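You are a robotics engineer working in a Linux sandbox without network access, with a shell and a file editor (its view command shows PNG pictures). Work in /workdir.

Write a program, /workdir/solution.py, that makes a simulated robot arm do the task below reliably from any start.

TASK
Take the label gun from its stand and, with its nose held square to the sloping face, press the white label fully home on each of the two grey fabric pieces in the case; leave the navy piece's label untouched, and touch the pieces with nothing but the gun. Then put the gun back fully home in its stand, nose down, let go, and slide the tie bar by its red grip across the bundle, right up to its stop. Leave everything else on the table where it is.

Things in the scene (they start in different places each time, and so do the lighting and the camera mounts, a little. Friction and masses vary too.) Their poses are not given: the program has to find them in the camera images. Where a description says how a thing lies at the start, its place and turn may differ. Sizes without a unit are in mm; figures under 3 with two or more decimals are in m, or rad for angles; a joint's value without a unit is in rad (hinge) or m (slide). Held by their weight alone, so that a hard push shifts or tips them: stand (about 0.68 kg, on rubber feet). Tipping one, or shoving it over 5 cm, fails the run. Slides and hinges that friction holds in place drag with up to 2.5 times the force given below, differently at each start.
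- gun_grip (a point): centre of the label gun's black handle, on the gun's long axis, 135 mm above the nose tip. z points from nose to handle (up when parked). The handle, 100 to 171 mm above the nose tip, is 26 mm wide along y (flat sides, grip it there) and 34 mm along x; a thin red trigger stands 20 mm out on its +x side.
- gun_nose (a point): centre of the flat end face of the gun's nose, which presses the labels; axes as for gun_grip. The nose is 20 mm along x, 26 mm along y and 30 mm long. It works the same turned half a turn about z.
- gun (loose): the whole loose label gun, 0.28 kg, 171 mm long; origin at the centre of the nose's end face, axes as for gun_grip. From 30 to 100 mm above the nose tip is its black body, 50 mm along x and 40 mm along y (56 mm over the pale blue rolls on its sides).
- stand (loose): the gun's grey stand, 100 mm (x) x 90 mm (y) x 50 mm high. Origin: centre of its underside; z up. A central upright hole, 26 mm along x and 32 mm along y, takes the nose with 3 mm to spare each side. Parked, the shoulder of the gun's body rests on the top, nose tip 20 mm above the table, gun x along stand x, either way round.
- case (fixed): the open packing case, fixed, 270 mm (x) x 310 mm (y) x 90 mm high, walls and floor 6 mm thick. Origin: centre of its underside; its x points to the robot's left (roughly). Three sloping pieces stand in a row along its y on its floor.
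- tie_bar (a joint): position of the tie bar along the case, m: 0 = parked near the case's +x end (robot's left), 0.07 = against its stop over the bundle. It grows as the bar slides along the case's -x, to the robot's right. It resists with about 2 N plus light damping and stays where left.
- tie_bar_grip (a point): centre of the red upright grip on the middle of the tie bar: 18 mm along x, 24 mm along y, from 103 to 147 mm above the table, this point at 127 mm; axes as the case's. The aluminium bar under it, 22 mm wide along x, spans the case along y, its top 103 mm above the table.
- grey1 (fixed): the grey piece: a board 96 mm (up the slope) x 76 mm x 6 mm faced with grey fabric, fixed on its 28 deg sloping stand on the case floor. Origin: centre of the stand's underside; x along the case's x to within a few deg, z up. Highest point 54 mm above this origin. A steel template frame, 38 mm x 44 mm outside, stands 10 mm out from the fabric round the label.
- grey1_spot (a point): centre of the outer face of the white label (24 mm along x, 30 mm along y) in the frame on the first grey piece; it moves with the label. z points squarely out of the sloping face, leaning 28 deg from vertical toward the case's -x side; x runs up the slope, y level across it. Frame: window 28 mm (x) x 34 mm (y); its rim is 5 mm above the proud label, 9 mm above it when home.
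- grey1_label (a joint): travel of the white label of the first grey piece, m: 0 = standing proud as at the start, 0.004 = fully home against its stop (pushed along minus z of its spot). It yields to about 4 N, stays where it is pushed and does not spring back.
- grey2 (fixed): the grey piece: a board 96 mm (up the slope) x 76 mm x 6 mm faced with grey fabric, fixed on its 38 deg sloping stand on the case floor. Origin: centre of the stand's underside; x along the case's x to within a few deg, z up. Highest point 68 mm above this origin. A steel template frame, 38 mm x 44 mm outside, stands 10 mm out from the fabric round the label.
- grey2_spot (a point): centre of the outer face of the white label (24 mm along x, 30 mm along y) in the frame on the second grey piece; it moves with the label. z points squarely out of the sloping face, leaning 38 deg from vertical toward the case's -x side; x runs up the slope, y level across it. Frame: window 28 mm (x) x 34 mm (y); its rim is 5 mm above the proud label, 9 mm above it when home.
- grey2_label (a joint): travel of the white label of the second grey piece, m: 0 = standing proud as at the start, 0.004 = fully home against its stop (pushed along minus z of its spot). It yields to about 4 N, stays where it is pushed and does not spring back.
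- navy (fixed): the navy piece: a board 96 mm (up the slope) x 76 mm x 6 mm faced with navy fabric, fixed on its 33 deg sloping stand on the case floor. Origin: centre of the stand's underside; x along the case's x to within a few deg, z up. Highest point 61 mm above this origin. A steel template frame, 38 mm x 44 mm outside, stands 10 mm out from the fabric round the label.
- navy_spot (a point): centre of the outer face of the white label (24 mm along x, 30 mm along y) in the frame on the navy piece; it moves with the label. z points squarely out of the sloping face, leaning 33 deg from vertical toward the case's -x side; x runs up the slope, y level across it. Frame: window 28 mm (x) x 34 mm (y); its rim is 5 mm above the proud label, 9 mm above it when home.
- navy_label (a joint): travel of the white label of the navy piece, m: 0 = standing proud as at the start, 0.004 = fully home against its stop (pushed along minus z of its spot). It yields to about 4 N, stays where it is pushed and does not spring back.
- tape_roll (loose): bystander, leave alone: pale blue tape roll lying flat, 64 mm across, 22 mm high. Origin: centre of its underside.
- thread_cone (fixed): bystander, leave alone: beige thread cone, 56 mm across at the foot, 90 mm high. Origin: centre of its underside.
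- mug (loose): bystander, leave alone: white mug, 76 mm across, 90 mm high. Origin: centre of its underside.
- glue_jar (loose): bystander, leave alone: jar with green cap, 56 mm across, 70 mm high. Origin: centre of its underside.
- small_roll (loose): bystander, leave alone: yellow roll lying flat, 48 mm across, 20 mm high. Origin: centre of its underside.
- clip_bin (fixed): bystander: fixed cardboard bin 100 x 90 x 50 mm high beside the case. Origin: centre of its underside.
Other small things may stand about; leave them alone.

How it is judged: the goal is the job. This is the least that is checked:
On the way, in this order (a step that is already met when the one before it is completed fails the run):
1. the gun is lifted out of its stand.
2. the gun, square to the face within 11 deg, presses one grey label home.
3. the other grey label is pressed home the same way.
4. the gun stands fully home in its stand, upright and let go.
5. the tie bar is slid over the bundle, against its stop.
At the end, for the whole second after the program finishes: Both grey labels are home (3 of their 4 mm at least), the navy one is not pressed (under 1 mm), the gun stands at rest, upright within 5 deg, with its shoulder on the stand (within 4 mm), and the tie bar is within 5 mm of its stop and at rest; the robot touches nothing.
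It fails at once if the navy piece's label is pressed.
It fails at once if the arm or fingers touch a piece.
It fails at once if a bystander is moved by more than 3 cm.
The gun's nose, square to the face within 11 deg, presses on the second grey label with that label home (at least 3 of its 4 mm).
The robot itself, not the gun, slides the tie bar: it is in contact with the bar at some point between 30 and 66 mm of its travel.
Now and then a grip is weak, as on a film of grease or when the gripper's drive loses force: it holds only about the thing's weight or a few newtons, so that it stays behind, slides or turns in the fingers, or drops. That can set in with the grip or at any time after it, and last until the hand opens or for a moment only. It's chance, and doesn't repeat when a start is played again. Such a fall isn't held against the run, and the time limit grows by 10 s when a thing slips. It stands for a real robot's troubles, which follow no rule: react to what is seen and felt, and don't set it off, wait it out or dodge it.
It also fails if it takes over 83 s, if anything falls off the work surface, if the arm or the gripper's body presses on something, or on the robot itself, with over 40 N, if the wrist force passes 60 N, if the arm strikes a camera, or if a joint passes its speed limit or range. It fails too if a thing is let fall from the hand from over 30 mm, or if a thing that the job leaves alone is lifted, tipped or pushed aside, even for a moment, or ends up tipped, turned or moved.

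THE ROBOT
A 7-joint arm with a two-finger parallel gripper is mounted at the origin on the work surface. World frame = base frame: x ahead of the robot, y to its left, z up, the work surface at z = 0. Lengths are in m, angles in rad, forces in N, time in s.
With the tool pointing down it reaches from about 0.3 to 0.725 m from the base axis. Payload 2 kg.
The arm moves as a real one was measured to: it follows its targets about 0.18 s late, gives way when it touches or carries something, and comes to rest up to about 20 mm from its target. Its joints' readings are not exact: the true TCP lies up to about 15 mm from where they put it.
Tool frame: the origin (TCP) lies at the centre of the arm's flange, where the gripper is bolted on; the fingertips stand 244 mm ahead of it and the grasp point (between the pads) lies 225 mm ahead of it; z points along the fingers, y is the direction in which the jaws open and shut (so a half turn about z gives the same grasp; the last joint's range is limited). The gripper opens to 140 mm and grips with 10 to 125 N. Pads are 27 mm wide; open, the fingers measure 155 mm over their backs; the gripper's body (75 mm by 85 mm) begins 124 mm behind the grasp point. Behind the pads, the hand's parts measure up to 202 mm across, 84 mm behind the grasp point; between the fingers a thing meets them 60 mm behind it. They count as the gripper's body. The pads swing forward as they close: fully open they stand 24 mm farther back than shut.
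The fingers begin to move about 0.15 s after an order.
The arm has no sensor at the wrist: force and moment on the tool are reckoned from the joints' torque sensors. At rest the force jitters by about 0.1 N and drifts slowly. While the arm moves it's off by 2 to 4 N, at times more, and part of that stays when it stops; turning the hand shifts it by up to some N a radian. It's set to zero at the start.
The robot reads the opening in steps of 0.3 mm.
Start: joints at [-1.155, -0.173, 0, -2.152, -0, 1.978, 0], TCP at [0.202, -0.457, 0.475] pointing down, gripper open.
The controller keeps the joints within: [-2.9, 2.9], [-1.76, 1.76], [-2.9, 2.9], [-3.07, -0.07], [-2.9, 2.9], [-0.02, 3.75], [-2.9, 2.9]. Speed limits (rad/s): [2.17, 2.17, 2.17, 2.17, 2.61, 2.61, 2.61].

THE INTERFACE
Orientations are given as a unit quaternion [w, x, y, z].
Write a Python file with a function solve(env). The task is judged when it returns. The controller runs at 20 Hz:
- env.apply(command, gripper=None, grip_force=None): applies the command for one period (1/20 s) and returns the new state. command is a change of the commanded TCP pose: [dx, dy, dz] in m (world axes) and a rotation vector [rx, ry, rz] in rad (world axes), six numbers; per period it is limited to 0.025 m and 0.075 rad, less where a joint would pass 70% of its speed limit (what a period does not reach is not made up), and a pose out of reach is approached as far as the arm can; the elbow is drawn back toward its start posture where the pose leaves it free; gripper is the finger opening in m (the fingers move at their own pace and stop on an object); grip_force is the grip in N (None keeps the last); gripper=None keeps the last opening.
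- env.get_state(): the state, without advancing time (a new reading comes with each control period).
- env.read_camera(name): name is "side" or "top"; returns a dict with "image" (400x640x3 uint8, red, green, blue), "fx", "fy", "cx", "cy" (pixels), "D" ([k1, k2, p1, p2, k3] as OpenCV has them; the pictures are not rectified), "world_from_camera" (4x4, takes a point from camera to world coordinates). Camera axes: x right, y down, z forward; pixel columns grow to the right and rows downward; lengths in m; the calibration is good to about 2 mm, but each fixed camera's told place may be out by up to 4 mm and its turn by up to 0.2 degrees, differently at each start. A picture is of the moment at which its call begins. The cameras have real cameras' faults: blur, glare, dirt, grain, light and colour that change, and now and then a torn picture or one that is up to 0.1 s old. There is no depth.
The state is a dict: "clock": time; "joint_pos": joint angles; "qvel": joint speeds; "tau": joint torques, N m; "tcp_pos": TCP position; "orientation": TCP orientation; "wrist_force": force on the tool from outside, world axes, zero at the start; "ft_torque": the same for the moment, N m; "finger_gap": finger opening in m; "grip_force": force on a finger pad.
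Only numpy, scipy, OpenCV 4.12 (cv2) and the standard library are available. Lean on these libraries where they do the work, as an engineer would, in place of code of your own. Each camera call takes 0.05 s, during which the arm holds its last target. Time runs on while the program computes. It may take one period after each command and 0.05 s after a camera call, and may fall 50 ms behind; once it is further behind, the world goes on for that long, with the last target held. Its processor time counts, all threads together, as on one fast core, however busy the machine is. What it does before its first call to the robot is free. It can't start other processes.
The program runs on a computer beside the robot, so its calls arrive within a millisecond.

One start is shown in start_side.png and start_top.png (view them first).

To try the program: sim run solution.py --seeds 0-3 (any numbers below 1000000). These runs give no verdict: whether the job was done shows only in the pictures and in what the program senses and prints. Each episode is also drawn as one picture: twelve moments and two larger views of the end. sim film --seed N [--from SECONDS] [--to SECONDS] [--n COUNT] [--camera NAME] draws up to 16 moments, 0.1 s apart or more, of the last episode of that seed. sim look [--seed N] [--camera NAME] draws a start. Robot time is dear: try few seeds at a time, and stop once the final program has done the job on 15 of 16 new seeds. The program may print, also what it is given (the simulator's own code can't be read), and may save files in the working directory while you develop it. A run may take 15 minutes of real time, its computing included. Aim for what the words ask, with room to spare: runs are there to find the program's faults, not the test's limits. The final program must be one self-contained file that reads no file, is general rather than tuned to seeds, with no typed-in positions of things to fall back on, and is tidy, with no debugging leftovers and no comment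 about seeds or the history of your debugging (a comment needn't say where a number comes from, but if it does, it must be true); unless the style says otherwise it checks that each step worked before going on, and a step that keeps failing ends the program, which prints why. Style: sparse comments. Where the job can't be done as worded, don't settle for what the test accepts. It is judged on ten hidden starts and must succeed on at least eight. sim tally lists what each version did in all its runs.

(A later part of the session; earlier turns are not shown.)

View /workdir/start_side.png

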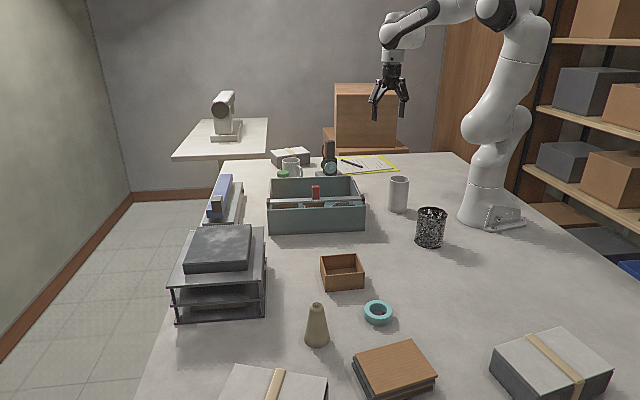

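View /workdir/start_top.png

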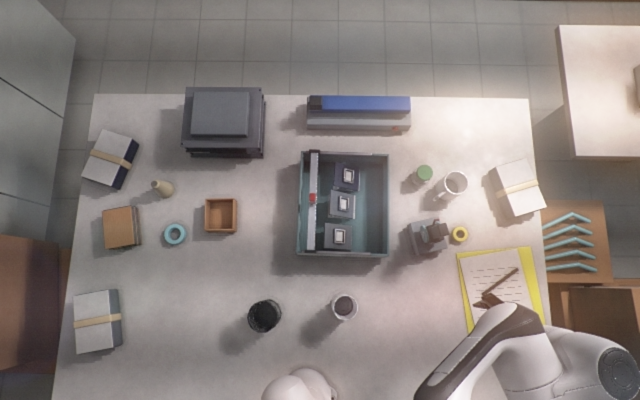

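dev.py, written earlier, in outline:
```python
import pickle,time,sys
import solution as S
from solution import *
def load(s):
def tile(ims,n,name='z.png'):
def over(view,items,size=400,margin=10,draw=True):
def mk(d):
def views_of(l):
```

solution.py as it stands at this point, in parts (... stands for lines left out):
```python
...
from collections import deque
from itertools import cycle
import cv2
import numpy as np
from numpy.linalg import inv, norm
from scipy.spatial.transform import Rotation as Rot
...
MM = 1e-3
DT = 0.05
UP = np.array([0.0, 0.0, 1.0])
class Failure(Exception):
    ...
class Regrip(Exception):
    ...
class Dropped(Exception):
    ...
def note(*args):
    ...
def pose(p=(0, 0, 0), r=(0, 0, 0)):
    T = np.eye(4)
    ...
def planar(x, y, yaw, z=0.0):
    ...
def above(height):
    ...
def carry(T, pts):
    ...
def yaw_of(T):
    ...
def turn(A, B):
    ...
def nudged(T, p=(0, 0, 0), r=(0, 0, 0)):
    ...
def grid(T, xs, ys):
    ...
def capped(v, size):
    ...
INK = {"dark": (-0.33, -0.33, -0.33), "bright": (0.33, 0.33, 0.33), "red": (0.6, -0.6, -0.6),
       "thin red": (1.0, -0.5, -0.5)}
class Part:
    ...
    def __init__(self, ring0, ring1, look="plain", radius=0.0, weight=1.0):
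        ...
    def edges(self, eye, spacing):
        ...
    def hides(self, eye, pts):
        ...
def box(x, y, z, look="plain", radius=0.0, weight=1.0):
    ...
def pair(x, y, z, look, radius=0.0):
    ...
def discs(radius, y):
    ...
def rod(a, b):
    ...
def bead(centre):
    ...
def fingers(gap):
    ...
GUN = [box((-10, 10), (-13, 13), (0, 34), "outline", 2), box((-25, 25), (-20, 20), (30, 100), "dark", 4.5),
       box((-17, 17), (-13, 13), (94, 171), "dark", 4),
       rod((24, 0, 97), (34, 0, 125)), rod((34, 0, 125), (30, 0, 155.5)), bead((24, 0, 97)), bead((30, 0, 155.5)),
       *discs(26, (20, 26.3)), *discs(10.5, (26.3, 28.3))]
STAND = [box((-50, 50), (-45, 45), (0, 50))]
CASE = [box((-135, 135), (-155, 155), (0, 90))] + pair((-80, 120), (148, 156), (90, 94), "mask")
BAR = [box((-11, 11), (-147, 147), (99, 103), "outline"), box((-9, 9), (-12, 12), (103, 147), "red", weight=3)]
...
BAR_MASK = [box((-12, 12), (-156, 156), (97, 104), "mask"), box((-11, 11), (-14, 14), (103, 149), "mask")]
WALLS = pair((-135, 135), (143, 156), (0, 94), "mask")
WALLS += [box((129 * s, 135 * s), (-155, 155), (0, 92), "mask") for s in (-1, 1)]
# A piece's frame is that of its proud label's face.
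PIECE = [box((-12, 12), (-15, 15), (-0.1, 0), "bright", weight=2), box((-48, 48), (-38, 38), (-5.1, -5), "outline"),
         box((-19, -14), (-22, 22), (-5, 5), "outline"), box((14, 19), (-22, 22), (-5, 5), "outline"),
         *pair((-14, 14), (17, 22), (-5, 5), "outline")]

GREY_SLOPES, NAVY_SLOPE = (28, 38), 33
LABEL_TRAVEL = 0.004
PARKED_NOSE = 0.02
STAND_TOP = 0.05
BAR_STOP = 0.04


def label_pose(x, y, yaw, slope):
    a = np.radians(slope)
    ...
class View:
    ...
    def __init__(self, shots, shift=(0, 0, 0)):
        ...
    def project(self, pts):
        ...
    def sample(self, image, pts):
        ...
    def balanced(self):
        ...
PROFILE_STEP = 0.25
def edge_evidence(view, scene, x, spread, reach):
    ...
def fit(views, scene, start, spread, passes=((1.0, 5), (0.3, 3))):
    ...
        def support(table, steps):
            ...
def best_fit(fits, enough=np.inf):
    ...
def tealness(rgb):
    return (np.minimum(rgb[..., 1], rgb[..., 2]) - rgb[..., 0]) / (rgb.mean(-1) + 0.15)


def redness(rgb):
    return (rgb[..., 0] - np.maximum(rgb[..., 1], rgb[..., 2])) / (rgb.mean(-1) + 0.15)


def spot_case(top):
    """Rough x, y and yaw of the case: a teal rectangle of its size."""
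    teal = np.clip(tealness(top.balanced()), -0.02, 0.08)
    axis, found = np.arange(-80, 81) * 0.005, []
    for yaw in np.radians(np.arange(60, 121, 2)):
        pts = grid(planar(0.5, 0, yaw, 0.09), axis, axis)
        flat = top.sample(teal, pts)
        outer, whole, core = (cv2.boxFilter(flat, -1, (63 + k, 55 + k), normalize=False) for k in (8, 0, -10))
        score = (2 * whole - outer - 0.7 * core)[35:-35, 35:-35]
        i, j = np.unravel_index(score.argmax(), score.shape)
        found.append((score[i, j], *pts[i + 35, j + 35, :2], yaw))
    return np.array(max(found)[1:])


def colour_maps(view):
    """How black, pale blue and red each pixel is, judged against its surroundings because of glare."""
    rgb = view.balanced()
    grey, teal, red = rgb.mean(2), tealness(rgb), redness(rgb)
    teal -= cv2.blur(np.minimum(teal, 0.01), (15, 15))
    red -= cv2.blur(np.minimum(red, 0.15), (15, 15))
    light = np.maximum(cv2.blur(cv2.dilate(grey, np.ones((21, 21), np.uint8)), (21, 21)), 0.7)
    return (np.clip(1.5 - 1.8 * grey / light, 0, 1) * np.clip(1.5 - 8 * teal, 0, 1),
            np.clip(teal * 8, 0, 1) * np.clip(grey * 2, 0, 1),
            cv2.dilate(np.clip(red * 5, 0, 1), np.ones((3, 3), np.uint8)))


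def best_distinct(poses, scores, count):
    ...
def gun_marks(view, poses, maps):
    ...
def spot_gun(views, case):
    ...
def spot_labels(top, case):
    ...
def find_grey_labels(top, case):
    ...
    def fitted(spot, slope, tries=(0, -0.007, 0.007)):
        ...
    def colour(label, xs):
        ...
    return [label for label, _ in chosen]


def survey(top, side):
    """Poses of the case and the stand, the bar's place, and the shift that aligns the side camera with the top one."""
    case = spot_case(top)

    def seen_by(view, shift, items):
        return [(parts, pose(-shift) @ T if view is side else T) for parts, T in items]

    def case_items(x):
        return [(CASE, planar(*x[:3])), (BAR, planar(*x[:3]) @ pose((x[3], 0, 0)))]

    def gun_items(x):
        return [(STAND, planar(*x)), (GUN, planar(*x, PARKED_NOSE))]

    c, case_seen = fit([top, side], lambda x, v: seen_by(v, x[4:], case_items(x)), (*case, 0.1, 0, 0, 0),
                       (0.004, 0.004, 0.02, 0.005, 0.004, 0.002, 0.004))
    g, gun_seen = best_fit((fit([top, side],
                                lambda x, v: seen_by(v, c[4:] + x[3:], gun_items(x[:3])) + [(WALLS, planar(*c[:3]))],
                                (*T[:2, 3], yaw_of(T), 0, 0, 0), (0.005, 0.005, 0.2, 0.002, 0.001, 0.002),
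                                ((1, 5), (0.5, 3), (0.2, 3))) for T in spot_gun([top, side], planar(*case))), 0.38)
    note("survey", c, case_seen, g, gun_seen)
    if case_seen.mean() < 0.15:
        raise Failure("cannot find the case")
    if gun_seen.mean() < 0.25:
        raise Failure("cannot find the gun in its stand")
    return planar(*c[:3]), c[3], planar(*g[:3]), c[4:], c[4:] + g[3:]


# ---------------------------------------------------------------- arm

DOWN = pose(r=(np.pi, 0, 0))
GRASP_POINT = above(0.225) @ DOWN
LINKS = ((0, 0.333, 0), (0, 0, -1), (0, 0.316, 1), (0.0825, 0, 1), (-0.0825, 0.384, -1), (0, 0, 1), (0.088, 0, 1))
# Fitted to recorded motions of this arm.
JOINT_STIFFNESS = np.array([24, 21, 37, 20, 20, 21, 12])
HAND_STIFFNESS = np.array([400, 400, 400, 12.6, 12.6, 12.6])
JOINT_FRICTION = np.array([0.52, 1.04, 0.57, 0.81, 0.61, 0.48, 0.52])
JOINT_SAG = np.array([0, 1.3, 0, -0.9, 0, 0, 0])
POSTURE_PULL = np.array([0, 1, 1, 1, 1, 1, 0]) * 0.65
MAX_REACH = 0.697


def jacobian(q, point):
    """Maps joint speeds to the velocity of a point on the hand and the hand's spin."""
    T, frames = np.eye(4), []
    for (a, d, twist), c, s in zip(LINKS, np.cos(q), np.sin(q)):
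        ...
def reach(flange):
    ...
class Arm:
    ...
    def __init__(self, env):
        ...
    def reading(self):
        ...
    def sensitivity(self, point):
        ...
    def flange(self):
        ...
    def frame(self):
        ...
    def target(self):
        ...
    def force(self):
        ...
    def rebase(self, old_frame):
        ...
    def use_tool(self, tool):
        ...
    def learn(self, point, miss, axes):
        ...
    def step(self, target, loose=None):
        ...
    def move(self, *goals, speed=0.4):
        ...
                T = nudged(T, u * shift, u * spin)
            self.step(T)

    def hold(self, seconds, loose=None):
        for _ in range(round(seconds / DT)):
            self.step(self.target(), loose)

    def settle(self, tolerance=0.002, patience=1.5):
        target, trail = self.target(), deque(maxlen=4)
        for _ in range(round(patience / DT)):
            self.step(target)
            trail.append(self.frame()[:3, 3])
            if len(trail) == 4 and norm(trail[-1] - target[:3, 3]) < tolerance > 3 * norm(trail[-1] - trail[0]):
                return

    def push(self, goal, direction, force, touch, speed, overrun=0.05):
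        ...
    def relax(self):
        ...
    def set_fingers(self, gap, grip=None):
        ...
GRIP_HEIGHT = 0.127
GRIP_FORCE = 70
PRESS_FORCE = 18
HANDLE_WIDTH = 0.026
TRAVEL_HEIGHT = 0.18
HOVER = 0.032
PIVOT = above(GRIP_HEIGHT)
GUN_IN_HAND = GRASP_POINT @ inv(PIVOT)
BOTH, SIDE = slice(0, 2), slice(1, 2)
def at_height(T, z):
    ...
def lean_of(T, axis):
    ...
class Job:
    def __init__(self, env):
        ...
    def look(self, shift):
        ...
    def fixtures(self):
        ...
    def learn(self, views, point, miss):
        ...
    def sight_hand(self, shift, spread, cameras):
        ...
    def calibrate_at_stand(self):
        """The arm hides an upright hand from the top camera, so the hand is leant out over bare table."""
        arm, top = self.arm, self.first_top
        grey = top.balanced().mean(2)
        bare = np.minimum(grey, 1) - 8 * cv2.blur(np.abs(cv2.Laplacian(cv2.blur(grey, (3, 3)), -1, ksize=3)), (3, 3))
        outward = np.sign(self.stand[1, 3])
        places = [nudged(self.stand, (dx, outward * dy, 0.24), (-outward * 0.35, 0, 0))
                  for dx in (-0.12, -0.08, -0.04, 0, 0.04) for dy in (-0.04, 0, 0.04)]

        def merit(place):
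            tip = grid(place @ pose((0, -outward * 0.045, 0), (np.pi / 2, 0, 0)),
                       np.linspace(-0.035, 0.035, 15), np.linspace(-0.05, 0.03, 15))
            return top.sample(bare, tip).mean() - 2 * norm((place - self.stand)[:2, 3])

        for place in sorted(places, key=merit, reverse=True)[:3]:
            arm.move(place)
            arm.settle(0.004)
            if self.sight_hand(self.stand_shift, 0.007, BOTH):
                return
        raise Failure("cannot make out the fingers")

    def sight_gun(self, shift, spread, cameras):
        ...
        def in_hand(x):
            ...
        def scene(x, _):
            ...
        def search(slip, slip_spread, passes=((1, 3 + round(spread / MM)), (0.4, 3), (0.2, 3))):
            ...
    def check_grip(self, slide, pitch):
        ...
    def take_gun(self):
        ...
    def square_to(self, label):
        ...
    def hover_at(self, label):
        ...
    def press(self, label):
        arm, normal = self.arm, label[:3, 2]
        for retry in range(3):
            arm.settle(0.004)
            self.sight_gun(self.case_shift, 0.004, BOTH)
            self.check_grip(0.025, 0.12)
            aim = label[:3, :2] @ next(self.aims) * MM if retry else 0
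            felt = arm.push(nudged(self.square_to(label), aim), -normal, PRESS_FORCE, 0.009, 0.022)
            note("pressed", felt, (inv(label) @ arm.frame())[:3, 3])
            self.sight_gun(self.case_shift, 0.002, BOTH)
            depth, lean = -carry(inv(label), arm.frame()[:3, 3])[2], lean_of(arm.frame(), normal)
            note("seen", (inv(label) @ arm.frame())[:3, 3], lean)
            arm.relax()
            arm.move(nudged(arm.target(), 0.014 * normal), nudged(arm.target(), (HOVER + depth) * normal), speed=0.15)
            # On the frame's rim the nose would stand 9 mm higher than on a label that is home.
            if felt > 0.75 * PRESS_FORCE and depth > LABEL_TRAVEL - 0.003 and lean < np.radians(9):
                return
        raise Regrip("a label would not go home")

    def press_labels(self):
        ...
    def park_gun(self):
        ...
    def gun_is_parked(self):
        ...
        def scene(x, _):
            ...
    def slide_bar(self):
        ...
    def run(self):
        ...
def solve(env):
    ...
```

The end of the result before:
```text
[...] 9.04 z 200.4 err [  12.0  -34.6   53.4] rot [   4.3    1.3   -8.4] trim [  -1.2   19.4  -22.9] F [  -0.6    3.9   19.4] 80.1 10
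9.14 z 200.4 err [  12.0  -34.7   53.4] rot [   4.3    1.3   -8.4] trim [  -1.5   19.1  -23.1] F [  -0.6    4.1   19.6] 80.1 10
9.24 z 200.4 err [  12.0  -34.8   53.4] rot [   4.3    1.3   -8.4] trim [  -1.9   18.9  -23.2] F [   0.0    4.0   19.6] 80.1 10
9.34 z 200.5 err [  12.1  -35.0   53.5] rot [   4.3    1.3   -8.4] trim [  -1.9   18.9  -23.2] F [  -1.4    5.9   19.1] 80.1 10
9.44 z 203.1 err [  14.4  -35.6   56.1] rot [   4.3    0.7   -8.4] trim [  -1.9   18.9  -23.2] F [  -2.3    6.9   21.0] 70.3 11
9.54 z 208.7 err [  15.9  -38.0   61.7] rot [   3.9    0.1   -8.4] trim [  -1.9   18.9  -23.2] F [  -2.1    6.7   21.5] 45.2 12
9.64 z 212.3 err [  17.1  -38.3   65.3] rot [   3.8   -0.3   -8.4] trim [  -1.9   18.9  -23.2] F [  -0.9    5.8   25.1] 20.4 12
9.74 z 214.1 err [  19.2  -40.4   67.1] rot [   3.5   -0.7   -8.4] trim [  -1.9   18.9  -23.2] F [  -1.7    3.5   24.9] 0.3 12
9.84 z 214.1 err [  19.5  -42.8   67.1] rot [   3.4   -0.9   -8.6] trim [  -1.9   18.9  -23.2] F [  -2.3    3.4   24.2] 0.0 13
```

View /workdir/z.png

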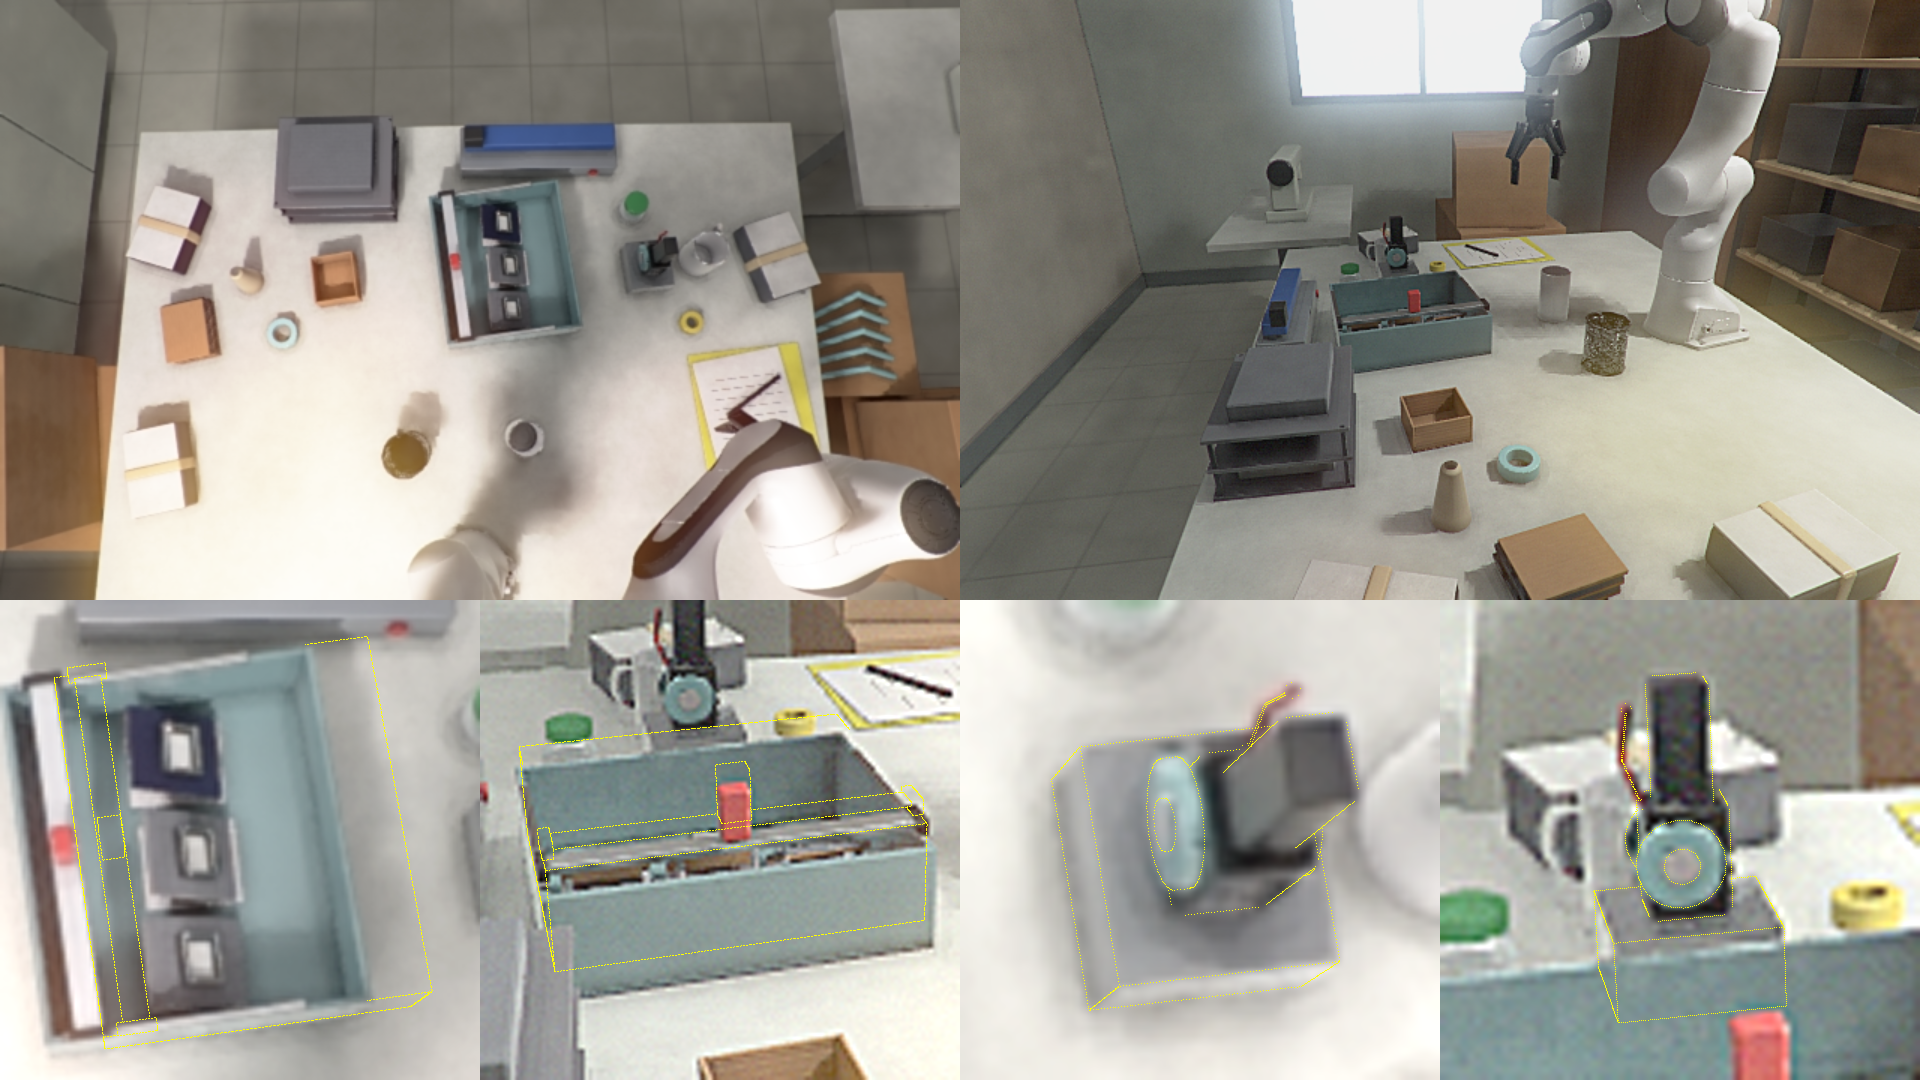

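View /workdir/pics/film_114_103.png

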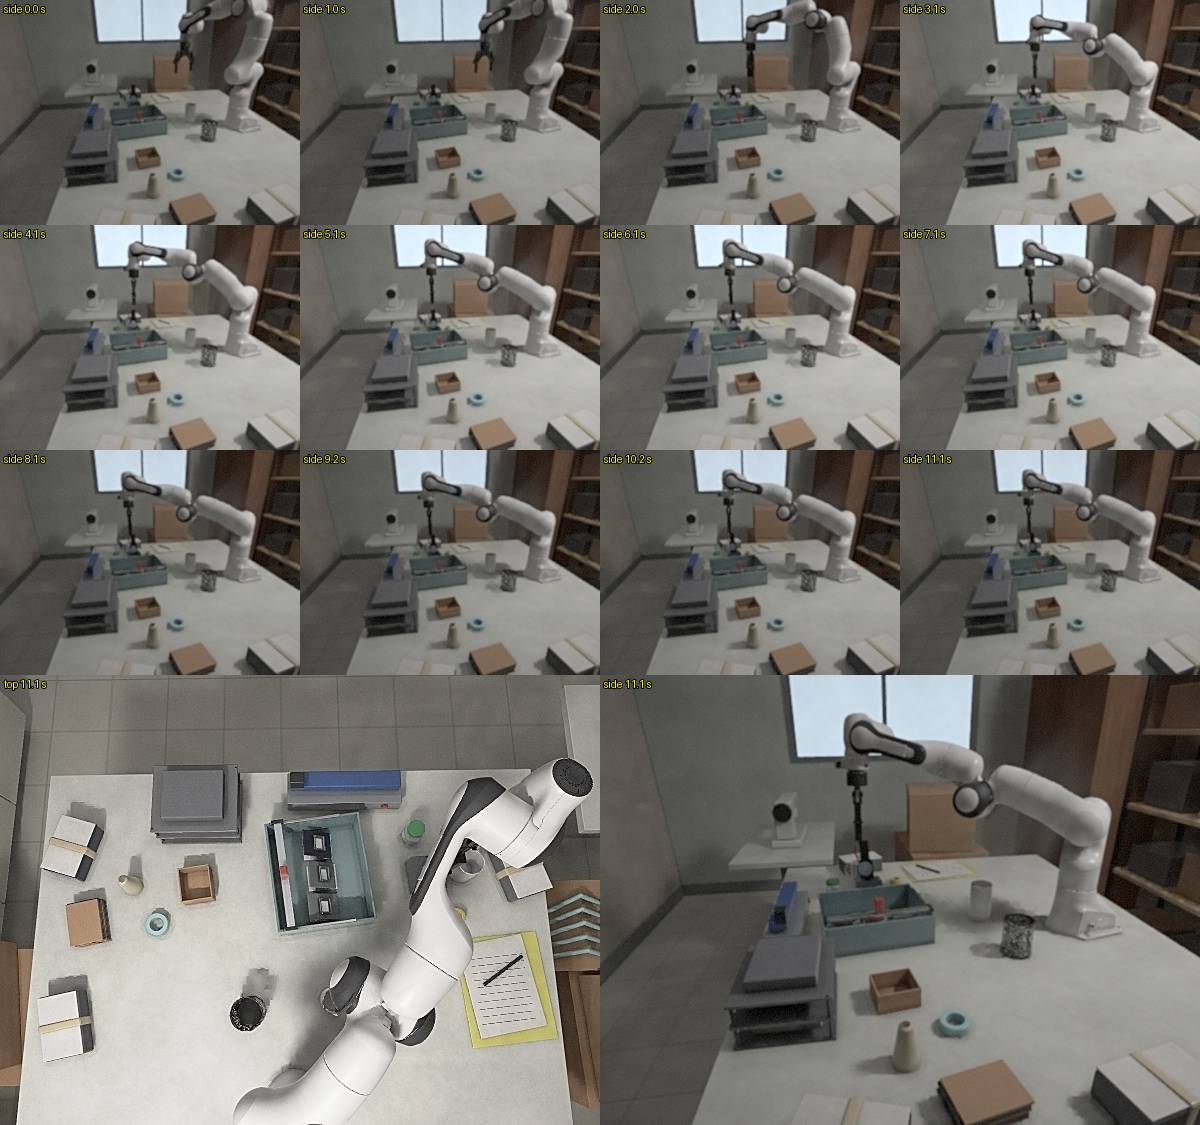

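```bash
cd /workdir && export OMP_NUM_THREADS=1 OPENBLAS_NUM_THREADS=1; cat tr.py; python3 - <<'E'
from dev import *
L=log(103)
for st,target,frame,trim,tw in L['steps'][:130:4]:
    fl=target@inv(GRASP_POINT)
    print('%.1f'%st['clock'],'reach %.3f'%reach(fl),st['joint_pos'].round(2),'err',((frame-target)[:3,3]*1e3).round(0),np.degrees(turn(target,frame)).round(1),(trim*1e3).round(0), np.abs(st['qvel']).max().round(2))
print(L['looks'][1]['job']['stand'])
l=L['looks'][0];top,side=views_of(l)
t=np.clip(tealness(top.balanced()),-0.02,0.08);cv2.imwrite('z.png',cv2.resize((t+.02)*2550,None,fx=2,fy=2))
print(spot_case(top))
E
cat t12.py
```

View /workdir/z.png

```text
from dev import *
L=log(sys.argv[1]);t0,t1=map(float,sys.argv[2:4]);k=int(sys.argv[4]) if len(sys.argv)>4 else 2
np.set_printoptions(precision=1,suppress=True,sign=' ',formatter={'float':lambda v:'%6.1f'%v})
for s,T,F,trim,tw in L['steps'][::k]:
    if t0<s['clock']<t1:
        R=T[:3,:3]
        print('%.2f'%s['clock'],'z%6.1f'%(F[2,3]*1000),'err',(inv(T)@F)[:3,3]*1000,'rot',np.degrees(turn(T,F))@R,'trim',trim@R*1000,'F',s['wrist_force']@R,'%.1f %.0f'%(s['finger_gap']*1000,s['grip_force']))
0.9 reach 0.481 [-1.15 -0.17 -0.   -2.16 -0.    1.98  0.  ] err [-1. -0.  0.] [-0.   0.  -0.2] [-0. -0.  0.] 0.0
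1.1 reach 0.492 [-1.15 -0.17  0.   -2.15  0.    1.98 -0.01] err [-23.  -1.   1.] [-1.   0.6 -3.6] [-0. -0. -0.] 0.17
1.3 reach 0.517 [-1.12 -0.14  0.02 -2.12  0.04  1.96 -0.06] err [-44.  -0.   3.] [-2.   0.8 -6.8] [-0. -0. -0.] 0.38
1.5 reach 0.556 [-1.07 -0.05  0.05 -2.01  0.08  1.93 -0.16] err [-55.   2.   5.] [-2.6  1.  -8.9] [-0. -0. -0.] 0.68
1.7 reach 0.607 [-1.02  0.09  0.1  -1.84  0.12  1.87 -0.27] err [-62.   3.   5.] [-2.9  1.3 -9.9] [-0. -0. -0.] 1.06
1.9 reach 0.666 [-0.97  0.28  0.15 -1.59  0.13  1.77 -0.39] err [-63.   5.   5.] [ -2.9   1.7 -10. ] [-0. -1. -0.] 1.38
2.1 reach 0.722 [-0.93  0.48  0.19 -1.32  0.13  1.64 -0.47] err [-73.  11.  -4.] [ -1.9   2.9 -11.3] [-0. -1. -0.] 1.31
2.3 reach 0.766 [-0.88  0.67  0.2  -1.07  0.11  1.5  -0.51] err [-92.  17. -20.] [ -0.6   5.5 -12.7] [-0. -1. -0.] 1.22
2.5 reach 0.785 [-0.85  0.84  0.21 -0.83  0.09  1.37 -0.53] err [-100.   24.  -38.] [  0.9   8.3 -12.5] [ 0. -1.  0.] 1.17
2.7 reach 0.785 [-0.83  0.92  0.23 -0.63  0.08  1.34 -0.53] err [-72.   6. -19.] [ -1.6   3.9 -12.5] [ 4. -2.  2.] 0.68
2.9 reach 0.785 [-0.82  0.93  0.23 -0.55  0.07  1.31 -0.53] err [-69.  -2.   9.] [ -3.    1.8 -12.8] [ 9. -2.  2.] 0.16
3.1 reach 0.785 [-0.82  0.94  0.24 -0.53  0.07  1.31 -0.53] err [-66.  -1.   6.] [ -2.8   1.5 -12.4] [15. -2.  1.] 0.1
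3.3 reach 0.785 [-0.82  0.96  0.25 -0.52  0.06  1.31 -0.54] err [-62.   3.  -1.] [ -2.5   1.6 -11.7] [20. -2.  1.] 0.05
3.5 reach 0.785 [-0.81  0.96  0.25 -0.52  0.06  1.31 -0.54] err [-60.   6.  -2.] [ -2.5   1.4 -11.2] [26. -2.  1.] 0.03
3.7 reach 0.785 [-0.81  0.96  0.26 -0.52  0.05  1.31 -0.54] err [-58.   8.  -1.] [ -2.5   1.4 -10.9] [30. -3.  1.] 0.03
3.9 reach 0.785 [-0.81  0.96  0.26 -0.52  0.05  1.31 -0.54] err [-57.   9.  -2.] [ -2.5   1.4 -10.8] [30. -3.  1.] 0.01
4.4 reach 0.780 [-0.81  0.97  0.26 -0.51  0.05  1.31 -0.54] err [-53.   8.  -3.] [ -2.2   1.4 -10.8] [30. -3.  1.] 0.0
4.6 reach 0.746 [-0.8   0.99  0.26 -0.45  0.04  1.28 -0.54] err [-42.  -2.   3.] [  3.4   0.8 -10.5] [30. -3.  1.] 0.79
4.8 reach 0.695 [-0.76  1.09  0.24 -0.26 -0.01  1.21 -0.54] err [-25. -20.  11.] [  9.    0.2 -10. ] [30. -3.  1.] 0.81
5.0 reach 0.666 [-0.69  1.13  0.19 -0.16 -0.08  1.21 -0.54] err [ -4. -33.  16.] [ 7.5  0.4 -9.3] [30. -3.  1.] 0.33
5.2 reach 0.666 [-0.64  1.13  0.16 -0.13 -0.11  1.22 -0.54] err [  5. -29.  22.] [ 4.3  0.5 -8.4] [30.  0. -1.] 0.07
5.4 reach 0.666 [-0.64  1.14  0.16 -0.12 -0.11  1.22 -0.54] err [  5. -30.  21.] [ 4.   0.5 -8.5] [29.  4. -4.] 0.04
5.6 reach 0.666 [-0.64  1.15  0.16 -0.12 -0.11  1.22 -0.54] err [  5. -30.  18.] [ 4.1  0.7 -8.5] [28.  9. -7.] 0.02
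5.8 reach 0.666 [-0.64  1.15  0.16 -0.12 -0.11  1.22 -0.54] err [  7. -27.  16.] [ 4.   0.9 -8.2] [26. 13. -9.] 0.03
6.0 reach 0.666 [-0.63  1.15  0.16 -0.12 -0.11  1.22 -0.54] err [  8. -26.  16.] [ 3.8  1.  -8. ] [ 23.  16. -11.] 0.01
6.2 reach 0.666 [-0.63  1.15  0.16 -0.12 -0.11  1.22 -0.54] err [  8. -25.  15.] [ 3.8  1.1 -8. ] [ 19.  19. -13.] 0.01
6.4 reach 0.666 [-0.63  1.15  0.16 -0.12 -0.11  1.22 -0.54] err [  8. -25.  15.] [ 3.7  1.2 -7.9] [ 16.  21. -14.] 0.01
6.9 reach 0.666 [-0.63  1.15  0.16 -0.12 -0.12  1.22 -0.54] err [  8. -25.  16.] [ 3.6  1.2 -8. ] [ 13.  23. -15.] 0.0
7.1 reach 0.660 [-0.63  1.15  0.16 -0.12 -0.12  1.22 -0.54] err [  8. -25.  31.] [ 3.7  1.4 -8. ] [ 10.  24. -15.] 0.05
7.3 reach 0.651 [-0.63  1.18  0.16 -0.12 -0.12  1.24 -0.54] err [  9. -28.  43.] [ 4.   1.9 -8.1] [  9.  24. -15.] 0.19
7.5 reach 0.644 [-0.63  1.22  0.16 -0.11 -0.12  1.27 -0.54] err [ 15. -31.  43.] [ 4.3  2.  -8.2] [  7.  25. -16.] 0.18
7.7 reach 0.641 [-0.63  1.22  0.16 -0.11 -0.12  1.27 -0.54] err [ 16. -32.  54.] [ 4.2  1.8 -8.3] [  6.  25. -16.] 0.0
7.9 reach 0.641 [-0.63  1.22  0.16 -0.11 -0.12  1.27 -0.54] err [ 16. -32.  53.] [ 4.2  1.8 -8.3] [  4.  24. -18.] 0.0
[[ 0.9952 -0.0976  0.      0.6055]
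 [ 0.0976  0.9952  0.     -0.3756]
 [ 0.      0.      1.      0.    ]
 [ 0.      0.      0.      1.    ]]
[ 0.6079 -0.1212  1.7104]
from dev import *
R={}
def nt(tag,*a):
    if tag=='survey': R[s]=dict(q=(a[1],a[3]),d=a[2][3:]*1000)
S.note=nt
for s in range(88):
    top,side=load(s)
    try: r=survey(top,side)
    except Failure as f: print(s,f,R[s]);continue
    R[s]['r']=r
    if min(R[s]['q'][0])<.33 or R[s]['q'][1][0]<.25 or R[s]['q'][1][1]<.45 or np.abs(R[s]['d']).max()>3: print(s,R[s]['q'],R[s]['d'])
pickle.dump(R,open('sv.pkl','wb'))
A=np.array([[*r['r'][0][:2,3],yaw_of(r['r'][0]),r['r'][1],r['r'][2][0,3],abs(r['r'][2][1,3]),yaw_of(r['r'][2])] for r in R.values() if 'r' in r]);print(A.min(0),A.max(0))
[ WARN:0@0.247] global loadsave.cpp:1063 imwrite_ Unsupported depth image for selected encoder is fallbacked to CV_8U.
```

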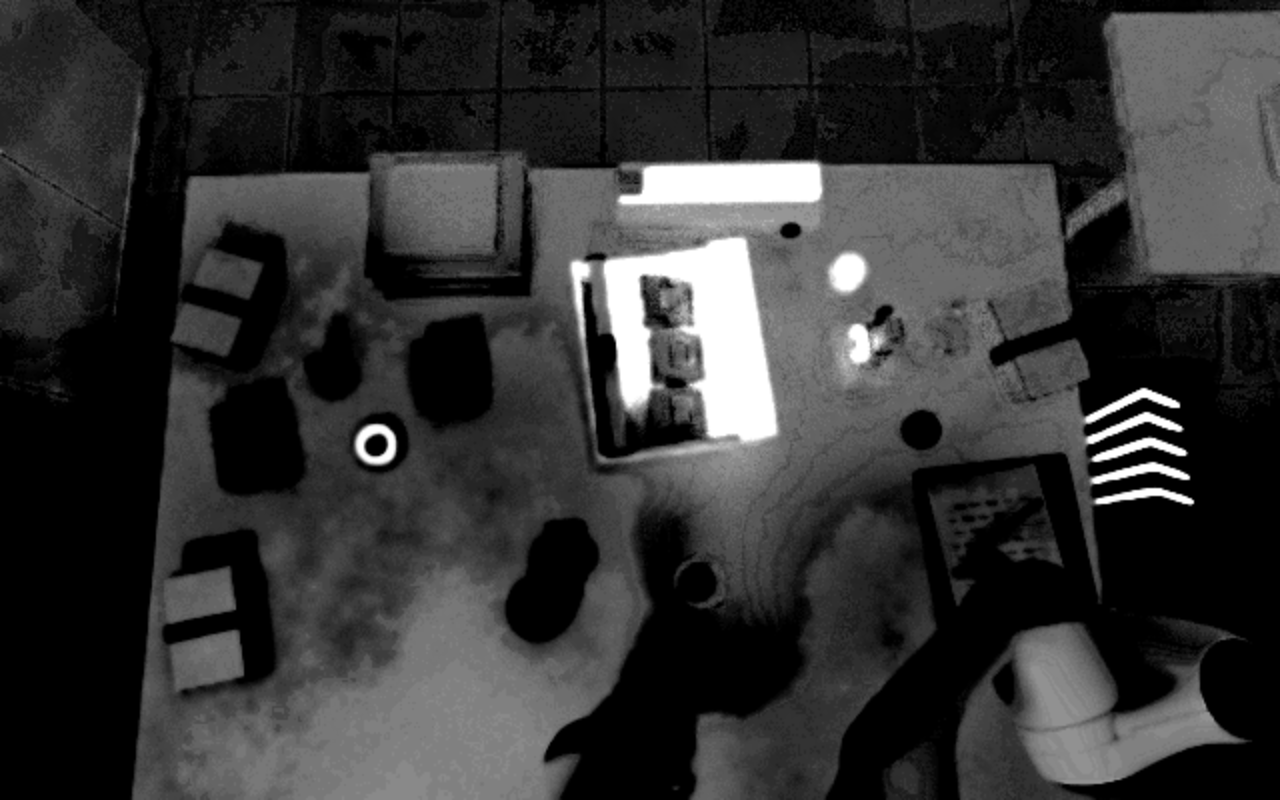

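```bash
cd /workdir && export OMP_NUM_THREADS=1 OPENBLAS_NUM_THREADS=1; python3 - <<'E'
from dev import *
for s in range(100,108):
    l=log(s)['looks'][0]; pickle.dump(dict(top=[l['shots'][0]]*3,side=[l['shots'][1]]*3),open(f'data/{s}.pkl','wb'))
R={}
for s in list(range(88))+[100,101,102,104,105,106,107]:
    top,side=load(s); r=survey(top,side); R[s]=(r,find_grey_labels(top,r[0]))
pickle.dump(R,open('all.pkl','wb'))
E
python3 - <<'E'
from dev import *
R=pickle.load(open('all.pkl','rb'))
rows=[]
for s,(r,labs) in R.items():
    lab=max(labs,key=lambda l:reach(l@inv(GUN_IN_HAND)))
    def f(rx=0,ry=0,pitch=0,h=HOVER,g=GRIP_HEIGHT):
        tool=GRASP_POINT@pose(r=(0,pitch,0))@inv(above(g))
        return reach(nudged(lab@pose(r=(np.radians(-rx),np.radians(ry),0)),h*lab[:3,2])@inv(tool))
    st=r[2]
    rows.append((s,f(),f(h=0),f(rx=5),f(ry=5),f(pitch=.3),f(pitch=-.3),f(g=.115),np.hypot(*st[:2,3]),st[1,3],reach(st@above(TRAVEL_HEIGHT)@inv(GUN_IN_HAND))))
A=np.array(rows);print(A[np.argsort(-A[:,1])][:20]);print(A[np.argsort(-A[:,8])][:8]); print((A[:,9]>0).sum())
E
```

```text
[[101.       0.7559   0.7417   0.7193   0.7416   0.7919   0.7185   0.7504   0.6468   0.2464   0.6371]
 [ 82.       0.7268   0.7126   0.6901   0.7129   0.7622   0.6905   0.7213   0.6447   0.2982   0.6352]
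 [ 17.       0.723    0.709    0.686    0.7095   0.7575   0.6879   0.7176   0.6128  -0.3786   0.6075]
 [ 20.       0.7175   0.7027   0.6813   0.7028   0.7546   0.679    0.7118   0.656   -0.4013   0.6452]
 [ 49.       0.7016   0.6876   0.6646   0.6885   0.7355   0.6675   0.6962   0.6069   0.2863   0.6024]
 [ 72.       0.7011   0.6896   0.6621   0.6921   0.7262   0.6784   0.6967   0.5967   0.3011   0.5937]
 [  9.       0.6983   0.6822   0.6635   0.6818   0.7393   0.6548   0.6921   0.5931  -0.3319   0.5905]
 [ 46.       0.698    0.6867   0.659    0.6883   0.7246   0.6739   0.6936   0.6451   0.3468   0.6356]
 [ 48.       0.6978   0.6859   0.6594   0.6868   0.7275   0.67     0.6932   0.6811  -0.3595   0.6674]
 [102.       0.697    0.6843   0.6588   0.686    0.7263   0.6689   0.6921   0.6683   0.2575   0.656 ]
 [107.       0.6964   0.6823   0.6594   0.6832   0.7304   0.6621   0.691    0.5712   0.3246   0.5719]
 [ 66.       0.6947   0.6817   0.6566   0.6833   0.7247   0.6656   0.6897   0.5952  -0.3012   0.5923]
 [ 74.       0.6914   0.6806   0.652    0.6831   0.7151   0.6709   0.6872   0.6404  -0.3234   0.6315]
 [ 53.       0.6903   0.6746   0.6551   0.6745   0.7301   0.6486   0.6843   0.5819  -0.3525   0.581 ]
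 [ 50.       0.6884   0.6754   0.6503   0.6771   0.7182   0.6597   0.6834   0.5872   0.3004   0.5855]
 [ 32.       0.6872   0.6749   0.6486   0.6771   0.7145   0.6617   0.6824   0.6573  -0.3113   0.6463]
 [ 59.       0.6871   0.675    0.6488   0.6759   0.7173   0.6588   0.6824   0.5901   0.3109   0.588 ]
 [ 38.       0.6865   0.6742   0.6485   0.6747   0.7181   0.6566   0.6817   0.6941  -0.372    0.679 ]
 [ 31.       0.6863   0.6742   0.6481   0.675    0.7168   0.6578   0.6816   0.6594   0.3237   0.6482]
 [ 33.       0.6862   0.674    0.6475   0.6762   0.7132   0.6611   0.6814   0.5989   0.3127   0.5955]]
[[ 18.       0.6708   0.6592   0.6317   0.662    0.6954   0.6491   0.6663   0.6982  -0.3549   0.6826]
 [ 38.       0.6865   0.6742   0.6485   0.6747   0.7181   0.6566   0.6817   0.6941  -0.372    0.679 ]
 [ 48.       0.6978   0.6859   0.6594   0.6868   0.7275   0.67     0.6932   0.6811  -0.3595   0.6674]
 [ 13.       0.5306   0.5204   0.4903   0.5286   0.5416   0.5273   0.5266   0.6715   0.3513   0.6589]
 [102.       0.697    0.6843   0.6588   0.686    0.7263   0.6689   0.6921   0.6683   0.2575   0.656 ]
 [ 19.       0.6426   0.6316   0.6032   0.6351   0.6649   0.6243   0.6383   0.6653  -0.3879   0.6534]
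 [100.       0.5675   0.5538   0.5295   0.5574   0.596    0.5422   0.5622   0.6644  -0.3666   0.6526]
 [ 12.       0.5963   0.5871   0.5558   0.5942   0.607    0.5924   0.5927   0.6642   0.3427   0.6524]]
54
```

```bash
cd /workdir && export OMP_NUM_THREADS=1 OPENBLAS_NUM_THREADS=1; python3 - <<'E'
s=open('solution.py').read()
def rep(a,b):
    global s
    assert s.count(a)==1,(s.count(a),a)
    s=s.replace(a,b)
rep(s[s.index('def spot_case'):s.index('def colour_maps')],'''def spot_case(top):
    """Likely x, y and yaw of the case, best first: a teal rectangle, barest at the end away from the bar."""
    teal = np.clip(tealness(top.balanced()), -0.02, 0.08)
    template = np.full((63, 71), -1, np.float32)
    template[4:-4, 4:-4] = 1
    template[20:-9, 9:-9] = 0.3
    template[-14:-7, 4:-4] = 0
    axis, places, scores = np.arange(-80, 81) * 0.005, [], []
    for yaw in np.radians(np.arange(60, 121, 2)):
        pts = grid(planar(0.5, 0, yaw, 0.09), axis, axis)
        scores.append(cv2.matchTemplate(top.sample(teal, pts), template, cv2.TM_CCOEFF).ravel())
        places.append(np.c_[pts[31:-31, 35:-35, :2].reshape(-1, 2), np.full(scores[-1].size, yaw)])
    places, scores = np.vstack(places), np.concatenate(scores)
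    for _ in range(5):
        best = places[scores.argmax()]
        yield best
        scores[norm(places[:, :2] - best[:2], axis=1) < 0.018] = -np.inf


''')
rep('''    case = spot_case(top)

    def seen_by''','''
    def seen_by''')
rep('''    c, case_seen = fit([top, side], lambda x, v: seen_by(v, x[4:], case_items(x)), (*case, 0.1, 0, 0, 0),
                       (0.004, 0.004, 0.02, 0.005, 0.004, 0.002, 0.004))
    g, gun_seen = best_fit((fit([top, side],
                                lambda x, v: seen_by(v, c[4:] + x[3:], gun_items(x[:3])) + [(WALLS, planar(*c[:3]))],
                                (*T[:2, 3], yaw_of(T), 0, 0, 0), (0.005, 0.005, 0.2, 0.002, 0.001, 0.002),
                                ((1, 5), (0.5, 3), (0.2, 3))) for T in spot_gun([top, side], planar(*case))), 0.38)
    note("survey", c, case_seen, g, gun_seen)
    if case_seen.mean() < 0.15:
        raise Failure("cannot find the case")
    if gun_seen.mean() < 0.25:
        raise Failure("cannot find the gun in its stand")
    return planar(*c[:3]), c[3], planar(*g[:3]), c[4:], c[4:] + g[3:]
''','''    c, case_seen = best_fit((fit([top, side], lambda x, v: seen_by(v, x[4:], case_items(x)), (*start, 0.1, 0, 0, 0),
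                                 (0.004, 0.004, 0.02, 0.005, 0.004, 0.002, 0.004)) for start in spot_case(top)), 0.4)
    if case_seen.mean() < 0.25:
        raise Failure("cannot find the case")
    case = planar(*c[:3])
    g, gun_seen = best_fit((fit([top, side],
                                lambda x, v: seen_by(v, c[4:] + x[3:], gun_items(x[:3])) + [(WALLS, case)],
                                (*T[:2, 3], yaw_of(T), 0, 0, 0), (0.005, 0.005, 0.2, 0.002, 0.001, 0.002),
                                ((1, 5), (0.5, 3), (0.2, 3))) for T in spot_gun([top, side], case)), 0.38)
    note("survey", c, case_seen, g, gun_seen)
    if gun_seen.mean() < 0.25:
        raise Failure("cannot find the gun in its stand")
    return case, c[3], planar(*g[:3]), c[4:], c[4:] + g[3:]
''')
open('solution.py','w').write(s)
E
cat > t20.py <<'E'
from dev import *
import glob
old=pickle.load(open('all.pkl','rb'));R={};Q={}
def nt(tag,*a):
    if tag=='survey': Q[s]=(a[1].mean(),a[3].mean(),*a[0][3:]*1000)
S.note=nt;E=[]
for s in sorted(int(f[5:-4]) for f in glob.glob('data/*.pkl')):
    top,side=load(s);t=time.process_time()
    try: r=survey(top,side);labs=find_grey_labels(top,r[0])
    except Failure as f: print(s,f);continue
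    t=time.process_time()-t
    first=next(spot_case(top));e=first-(*r[0][:2,3],yaw_of(r[0]));E.append(e)
    R[s]=r,labs
    if s in old:
        d=[norm((r[i]-old[s][0][i])[:3,3]) for i in (0,2)]+[norm((a-b)[:3,3]) for a,b in zip(sorted(labs,key=lambda l:l[0,3]),sorted(old[s][1],key=lambda l:l[0,3]))]
    else: d=[1]
    if max(d)>.0015 or Q[s][0]<.42 or norm(e[:2])>.01 or t>1.2: print(s,np.array(d),np.array(Q[s]),e,t)
E=np.array(E);print(E.mean(0),E.std(0),np.abs(E).max(0));A=np.array(list(Q.values()));print(A.min(0),A.max(0))
pickle.dump(R,open('all2.pkl','wb'))
E
python3 t20.py
```

```text
1 [0. 0. 0. 0.] [ 0.4125  0.4874 98.6495 -2.9407  8.5748  2.0325] [-0.0032 -0.0019 -0.0142] 0.59092415
41 [0.0002 0.     0.0003 0.0002] [ 0.4671  0.471  92.7898 -1.8587  6.4404 -3.0256] [-0.0117 -0.0021 -0.0067] 0.6096575400000006
53 [0.0004 0.     0.0003 0.0002] [  0.5016   0.4658 104.3911  -1.1254   3.2346  -3.2426] [-0.0008  0.0382 -0.009 ] 0.772958850000002
55 [0. 0. 0. 0.] [ 0.3999  0.4481 90.77   -9.3544  1.4081  0.1099] [-0.0035 -0.0032  0.0083] 0.8994428789999986
58 [0.0002 0.     0.0003 0.0002] [  0.5352   0.3762 102.4391   0.3191   0.1442   2.8846] [-0.0058 -0.0009  0.027 ] 1.7221148889999967
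69 [0.0039 0.0002 0.0001 0.    ] [ 0.4467  0.5271 98.6956 -1.4087  0.0847  7.3839] [-0.0042 -0.0016  0.0246] 0.648640229999998
81 [0. 0. 0. 0.] [ 0.3753  0.512  94.4703 -2.3234  4.1423  3.1283] [-0.0033  0.0002 -0.0013] 0.8625790500000008
103 [1] [ 0.4383  0.4283 96.2741  2.5702  4.7793 -0.6162] [-0.0076 -0.0021  0.0164] 0.588085190000001
106 [0. 0. 0. 0.] [ 0.3987  0.5233 96.9033 -2.7037 -0.8347  0.3331] [-0.0028 -0.0012  0.0152] 0.8058552489999897
[-0.0041 -0.0005  0.0045] [0.0024 0.0043 0.0116] [0.0117 0.0382 0.0332]
[  0.3753   0.3762  89.2409 -10.6322  -2.1971  -4.4175] [  0.5712   0.5856 109.4856   8.918    8.5748   7.3839]
```

```bash
cd /workdir && export OMP_NUM_THREADS=1 OPENBLAS_NUM_THREADS=1; cat > t21.py <<'E'
from dev import *
R=pickle.load(open('all2.pkl','rb'));old=pickle.load(open('all.pkl','rb'))
print(old[69][0][3],R[69][0][3],R[69][0][4])
rng=np.random.default_rng(1)
for passes in (((1,5),(.3,3)),((1,5),(.6,4),(.3,3)),((1.3,7),(.6,4),(.3,3))):
  D=[];t=time.process_time()
  for s in list(R)[40:80]:
    top,side=load(s);c=R[s][0][0]
    def sc(x,v):
        return [(p,pose(-x[4:])@T if v is side else T) for p,T in [(CASE, planar(*x[:3])), (BAR, planar(*x[:3]) @ pose((x[3], 0, 0)))]]
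    X=np.array([fit([top,side],sc,(*(np.array([*c[:2,3],yaw_of(c)])+rng.normal(size=3)*(.004,.002,.012)),.1,0,0,0),(0.004, 0.004, 0.02, 0.005, 0.004, 0.002, 0.004),passes)[0] for _ in range(4)])
    D.append(np.ptp(X,axis=0)*1000)
    if D[-1][[0,1,4,6]].max()>1.5: print(s,D[-1])
  print(passes,np.mean(D,0),(time.process_time()-t)/160)
E
python3 t21.py
```

```text
[-0.002   0.002   0.0063] [-0.0014  0.0001  0.0074] [-0.0006 -0.0008  0.0063]
55 [17.9367  2.4118  0.8457  0.4008 17.827   2.0372  0.1505]
60 [0.642  2.623  0.4451 2.405  0.418  1.9613 0.379 ]
62 [5.0577 0.3672 1.0108 0.347  5.0715 0.4639 0.2647]
((1, 5), (0.3, 3)) [0.7294 0.3222 0.8184 0.3031 0.772  0.5989 0.3436] 0.037519571868750004
60 [0.6629 2.9992 0.598  2.7729 0.3931 2.3087 0.1606]
((1, 5), (0.6, 4), (0.3, 3)) [0.1237 0.2148 0.5791 0.2543 0.1634 0.416  0.2362] 0.06037992023125001
60 [0.7059 2.8943 0.3193 2.7227 0.5547 1.8613 0.0615]
((1.3, 7), (0.6, 4), (0.3, 3)) [0.1322 0.175  0.52   0.2214 0.1659 0.3904 0.26  ] 0.06717652729375001
```

```bash
cd /workdir && export OMP_NUM_THREADS=1 OPENBLAS_NUM_THREADS=1; python3 - <<'E'
s=open('solution.py').read()
def rep(a,b):
    global s
    assert s.count(a)==1,(s.count(a),a)
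    s=s.replace(a,b)
rep('''(0.004, 0.004, 0.02, 0.005, 0.004, 0.002, 0.004)) for start in spot_case(top)), 0.4)''',
'''(0.004, 0.004, 0.02, 0.005, 0.004, 0.002, 0.004), ((1, 5), (0.6, 4), (0.3, 3)))
                             for start in spot_case(top)), 0.4)''')
rep('MAX_REACH = 0.697','MAX_REACH = 0.702')
rep(s[s.index('    def settle('):s.index('    def push(')],'''    def settle(self, tolerance):
        """Waits until the hand is still and on its target."""
        target, trail = self.target(), deque(maxlen=4)
        for _ in range(3):
            for _ in range(30):
                self.step(target)
                frame = self.frame()
                trail.append(frame[:3, 3])
                miss, tilt = (frame - target)[:3, 3], turn(target, frame)
                if len(trail) == 4 and norm(miss) < tolerance > 3 * norm(trail[-1] - trail[0]) and norm(tilt) < 0.07:
                    return
            if norm(miss) < 0.008 and norm(tilt) < 0.07 or norm(self.force()) > 12:
                return
            # The controller drops what it cannot reach in a period, so the record of its command may be off.
            hand = nudged(self.command @ self.tool, miss - self.trim, tilt - self.twist)
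            self.command, self.trim, self.twist = hand @ inv(self.tool), np.zeros(3), np.zeros(3)
        raise Failure("the arm cannot reach its target")

''')
rep('''                  for dx in (-0.12, -0.08, -0.04, 0, 0.04) for dy in (-0.04, 0, 0.04)]
''','''                  for dx in (-0.16, -0.12, -0.08, -0.04, 0, 0.04) for dy in (-0.04, 0, 0.04)]
        places = [place for place in places if reach(place @ inv(arm.tool)) < MAX_REACH - 0.02]
''')
rep("and depth > LABEL_TRAVEL - 0.003 and lean < np.radians(9)","and depth > 0 and lean < np.radians(9.5)")
rep("# On the frame's rim the nose would stand 9 mm higher than on a label that is home.","# The nose is 4 mm deep on a label that is home, and 5 mm high on the frame's rim.")
rep("LABEL_TRAVEL = 0.004\n","")
open('solution.py','w').write(s)
E
python3 - <<'E'
from dev import *
R=pickle.load(open('all2.pkl','rb'));n=[]
for s,(r,_) in R.items():
    st=r[2];o=np.sign(st[1,3])
    n.append((sum(reach(nudged(st,(dx,o*dy,.24),(-o*.35,0,0))@inv(GRASP_POINT))<.682 for dx in (-.16,-0.12, -0.08, -0.04, 0, 0.04) for dy in (-0.04, 0, 0.04)),s,round(reach(st@above(TRAVEL_HEIGHT)@inv(GUN_IN_HAND)),3)))
print(sorted(n)[:10]); print(sorted(round(np.degrees(yaw_of(r[2]))) for r,_ in R.values()))
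E
sed -n '/^class Job/,$p' solution.py | sed -n '/def take_gun/,$p' | head -5
```

```text
[(np.int64(9), 18, np.float64(0.683)), (np.int64(9), 38, np.float64(0.679)), (np.int64(9), 103, np.float64(0.695)), (np.int64(12), 12, np.float64(0.652)), (np.int64(12), 13, np.float64(0.659)), (np.int64(12), 19, np.float64(0.653)), (np.int64(12), 20, np.float64(0.645)), (np.int64(12), 48, np.float64(0.667)), (np.int64(12), 64, np.float64(0.652)), (np.int64(12), 100, np.float64(0.653))]
[-17, -17, -16, -16, -15, -15, -15, -15, -14, -14, -14, -14, -14, -13, -12, -12, -12, -12, -11, -11, -11, -11, -10, -10, -10, -9, -9, -9, -8, -8, -7, -6, -6, -6, -6, -5, -5, -5, -5, -5, -4, -4, -4, -3, -3, -3, -2, 0, 0, 0, 1, 1, 2, 2, 2, 3, 3, 4, 4, 5, 5, 5, 6, 6, 7, 7, 7, 7, 7, 8, 8, 9, 9, 9, 9, 10, 10, 11, 11, 12, 12, 12, 12, 13, 13, 14, 14, 15, 15, 15, 15, 15, 16, 16, 16, 17]
    def take_gun(self):
        arm = self.arm
        grip = self.stand @ above(PARKED_NOSE) @ PIVOT
        arm.move(grip @ above(0.085))
        arm.settle(0.003)
```

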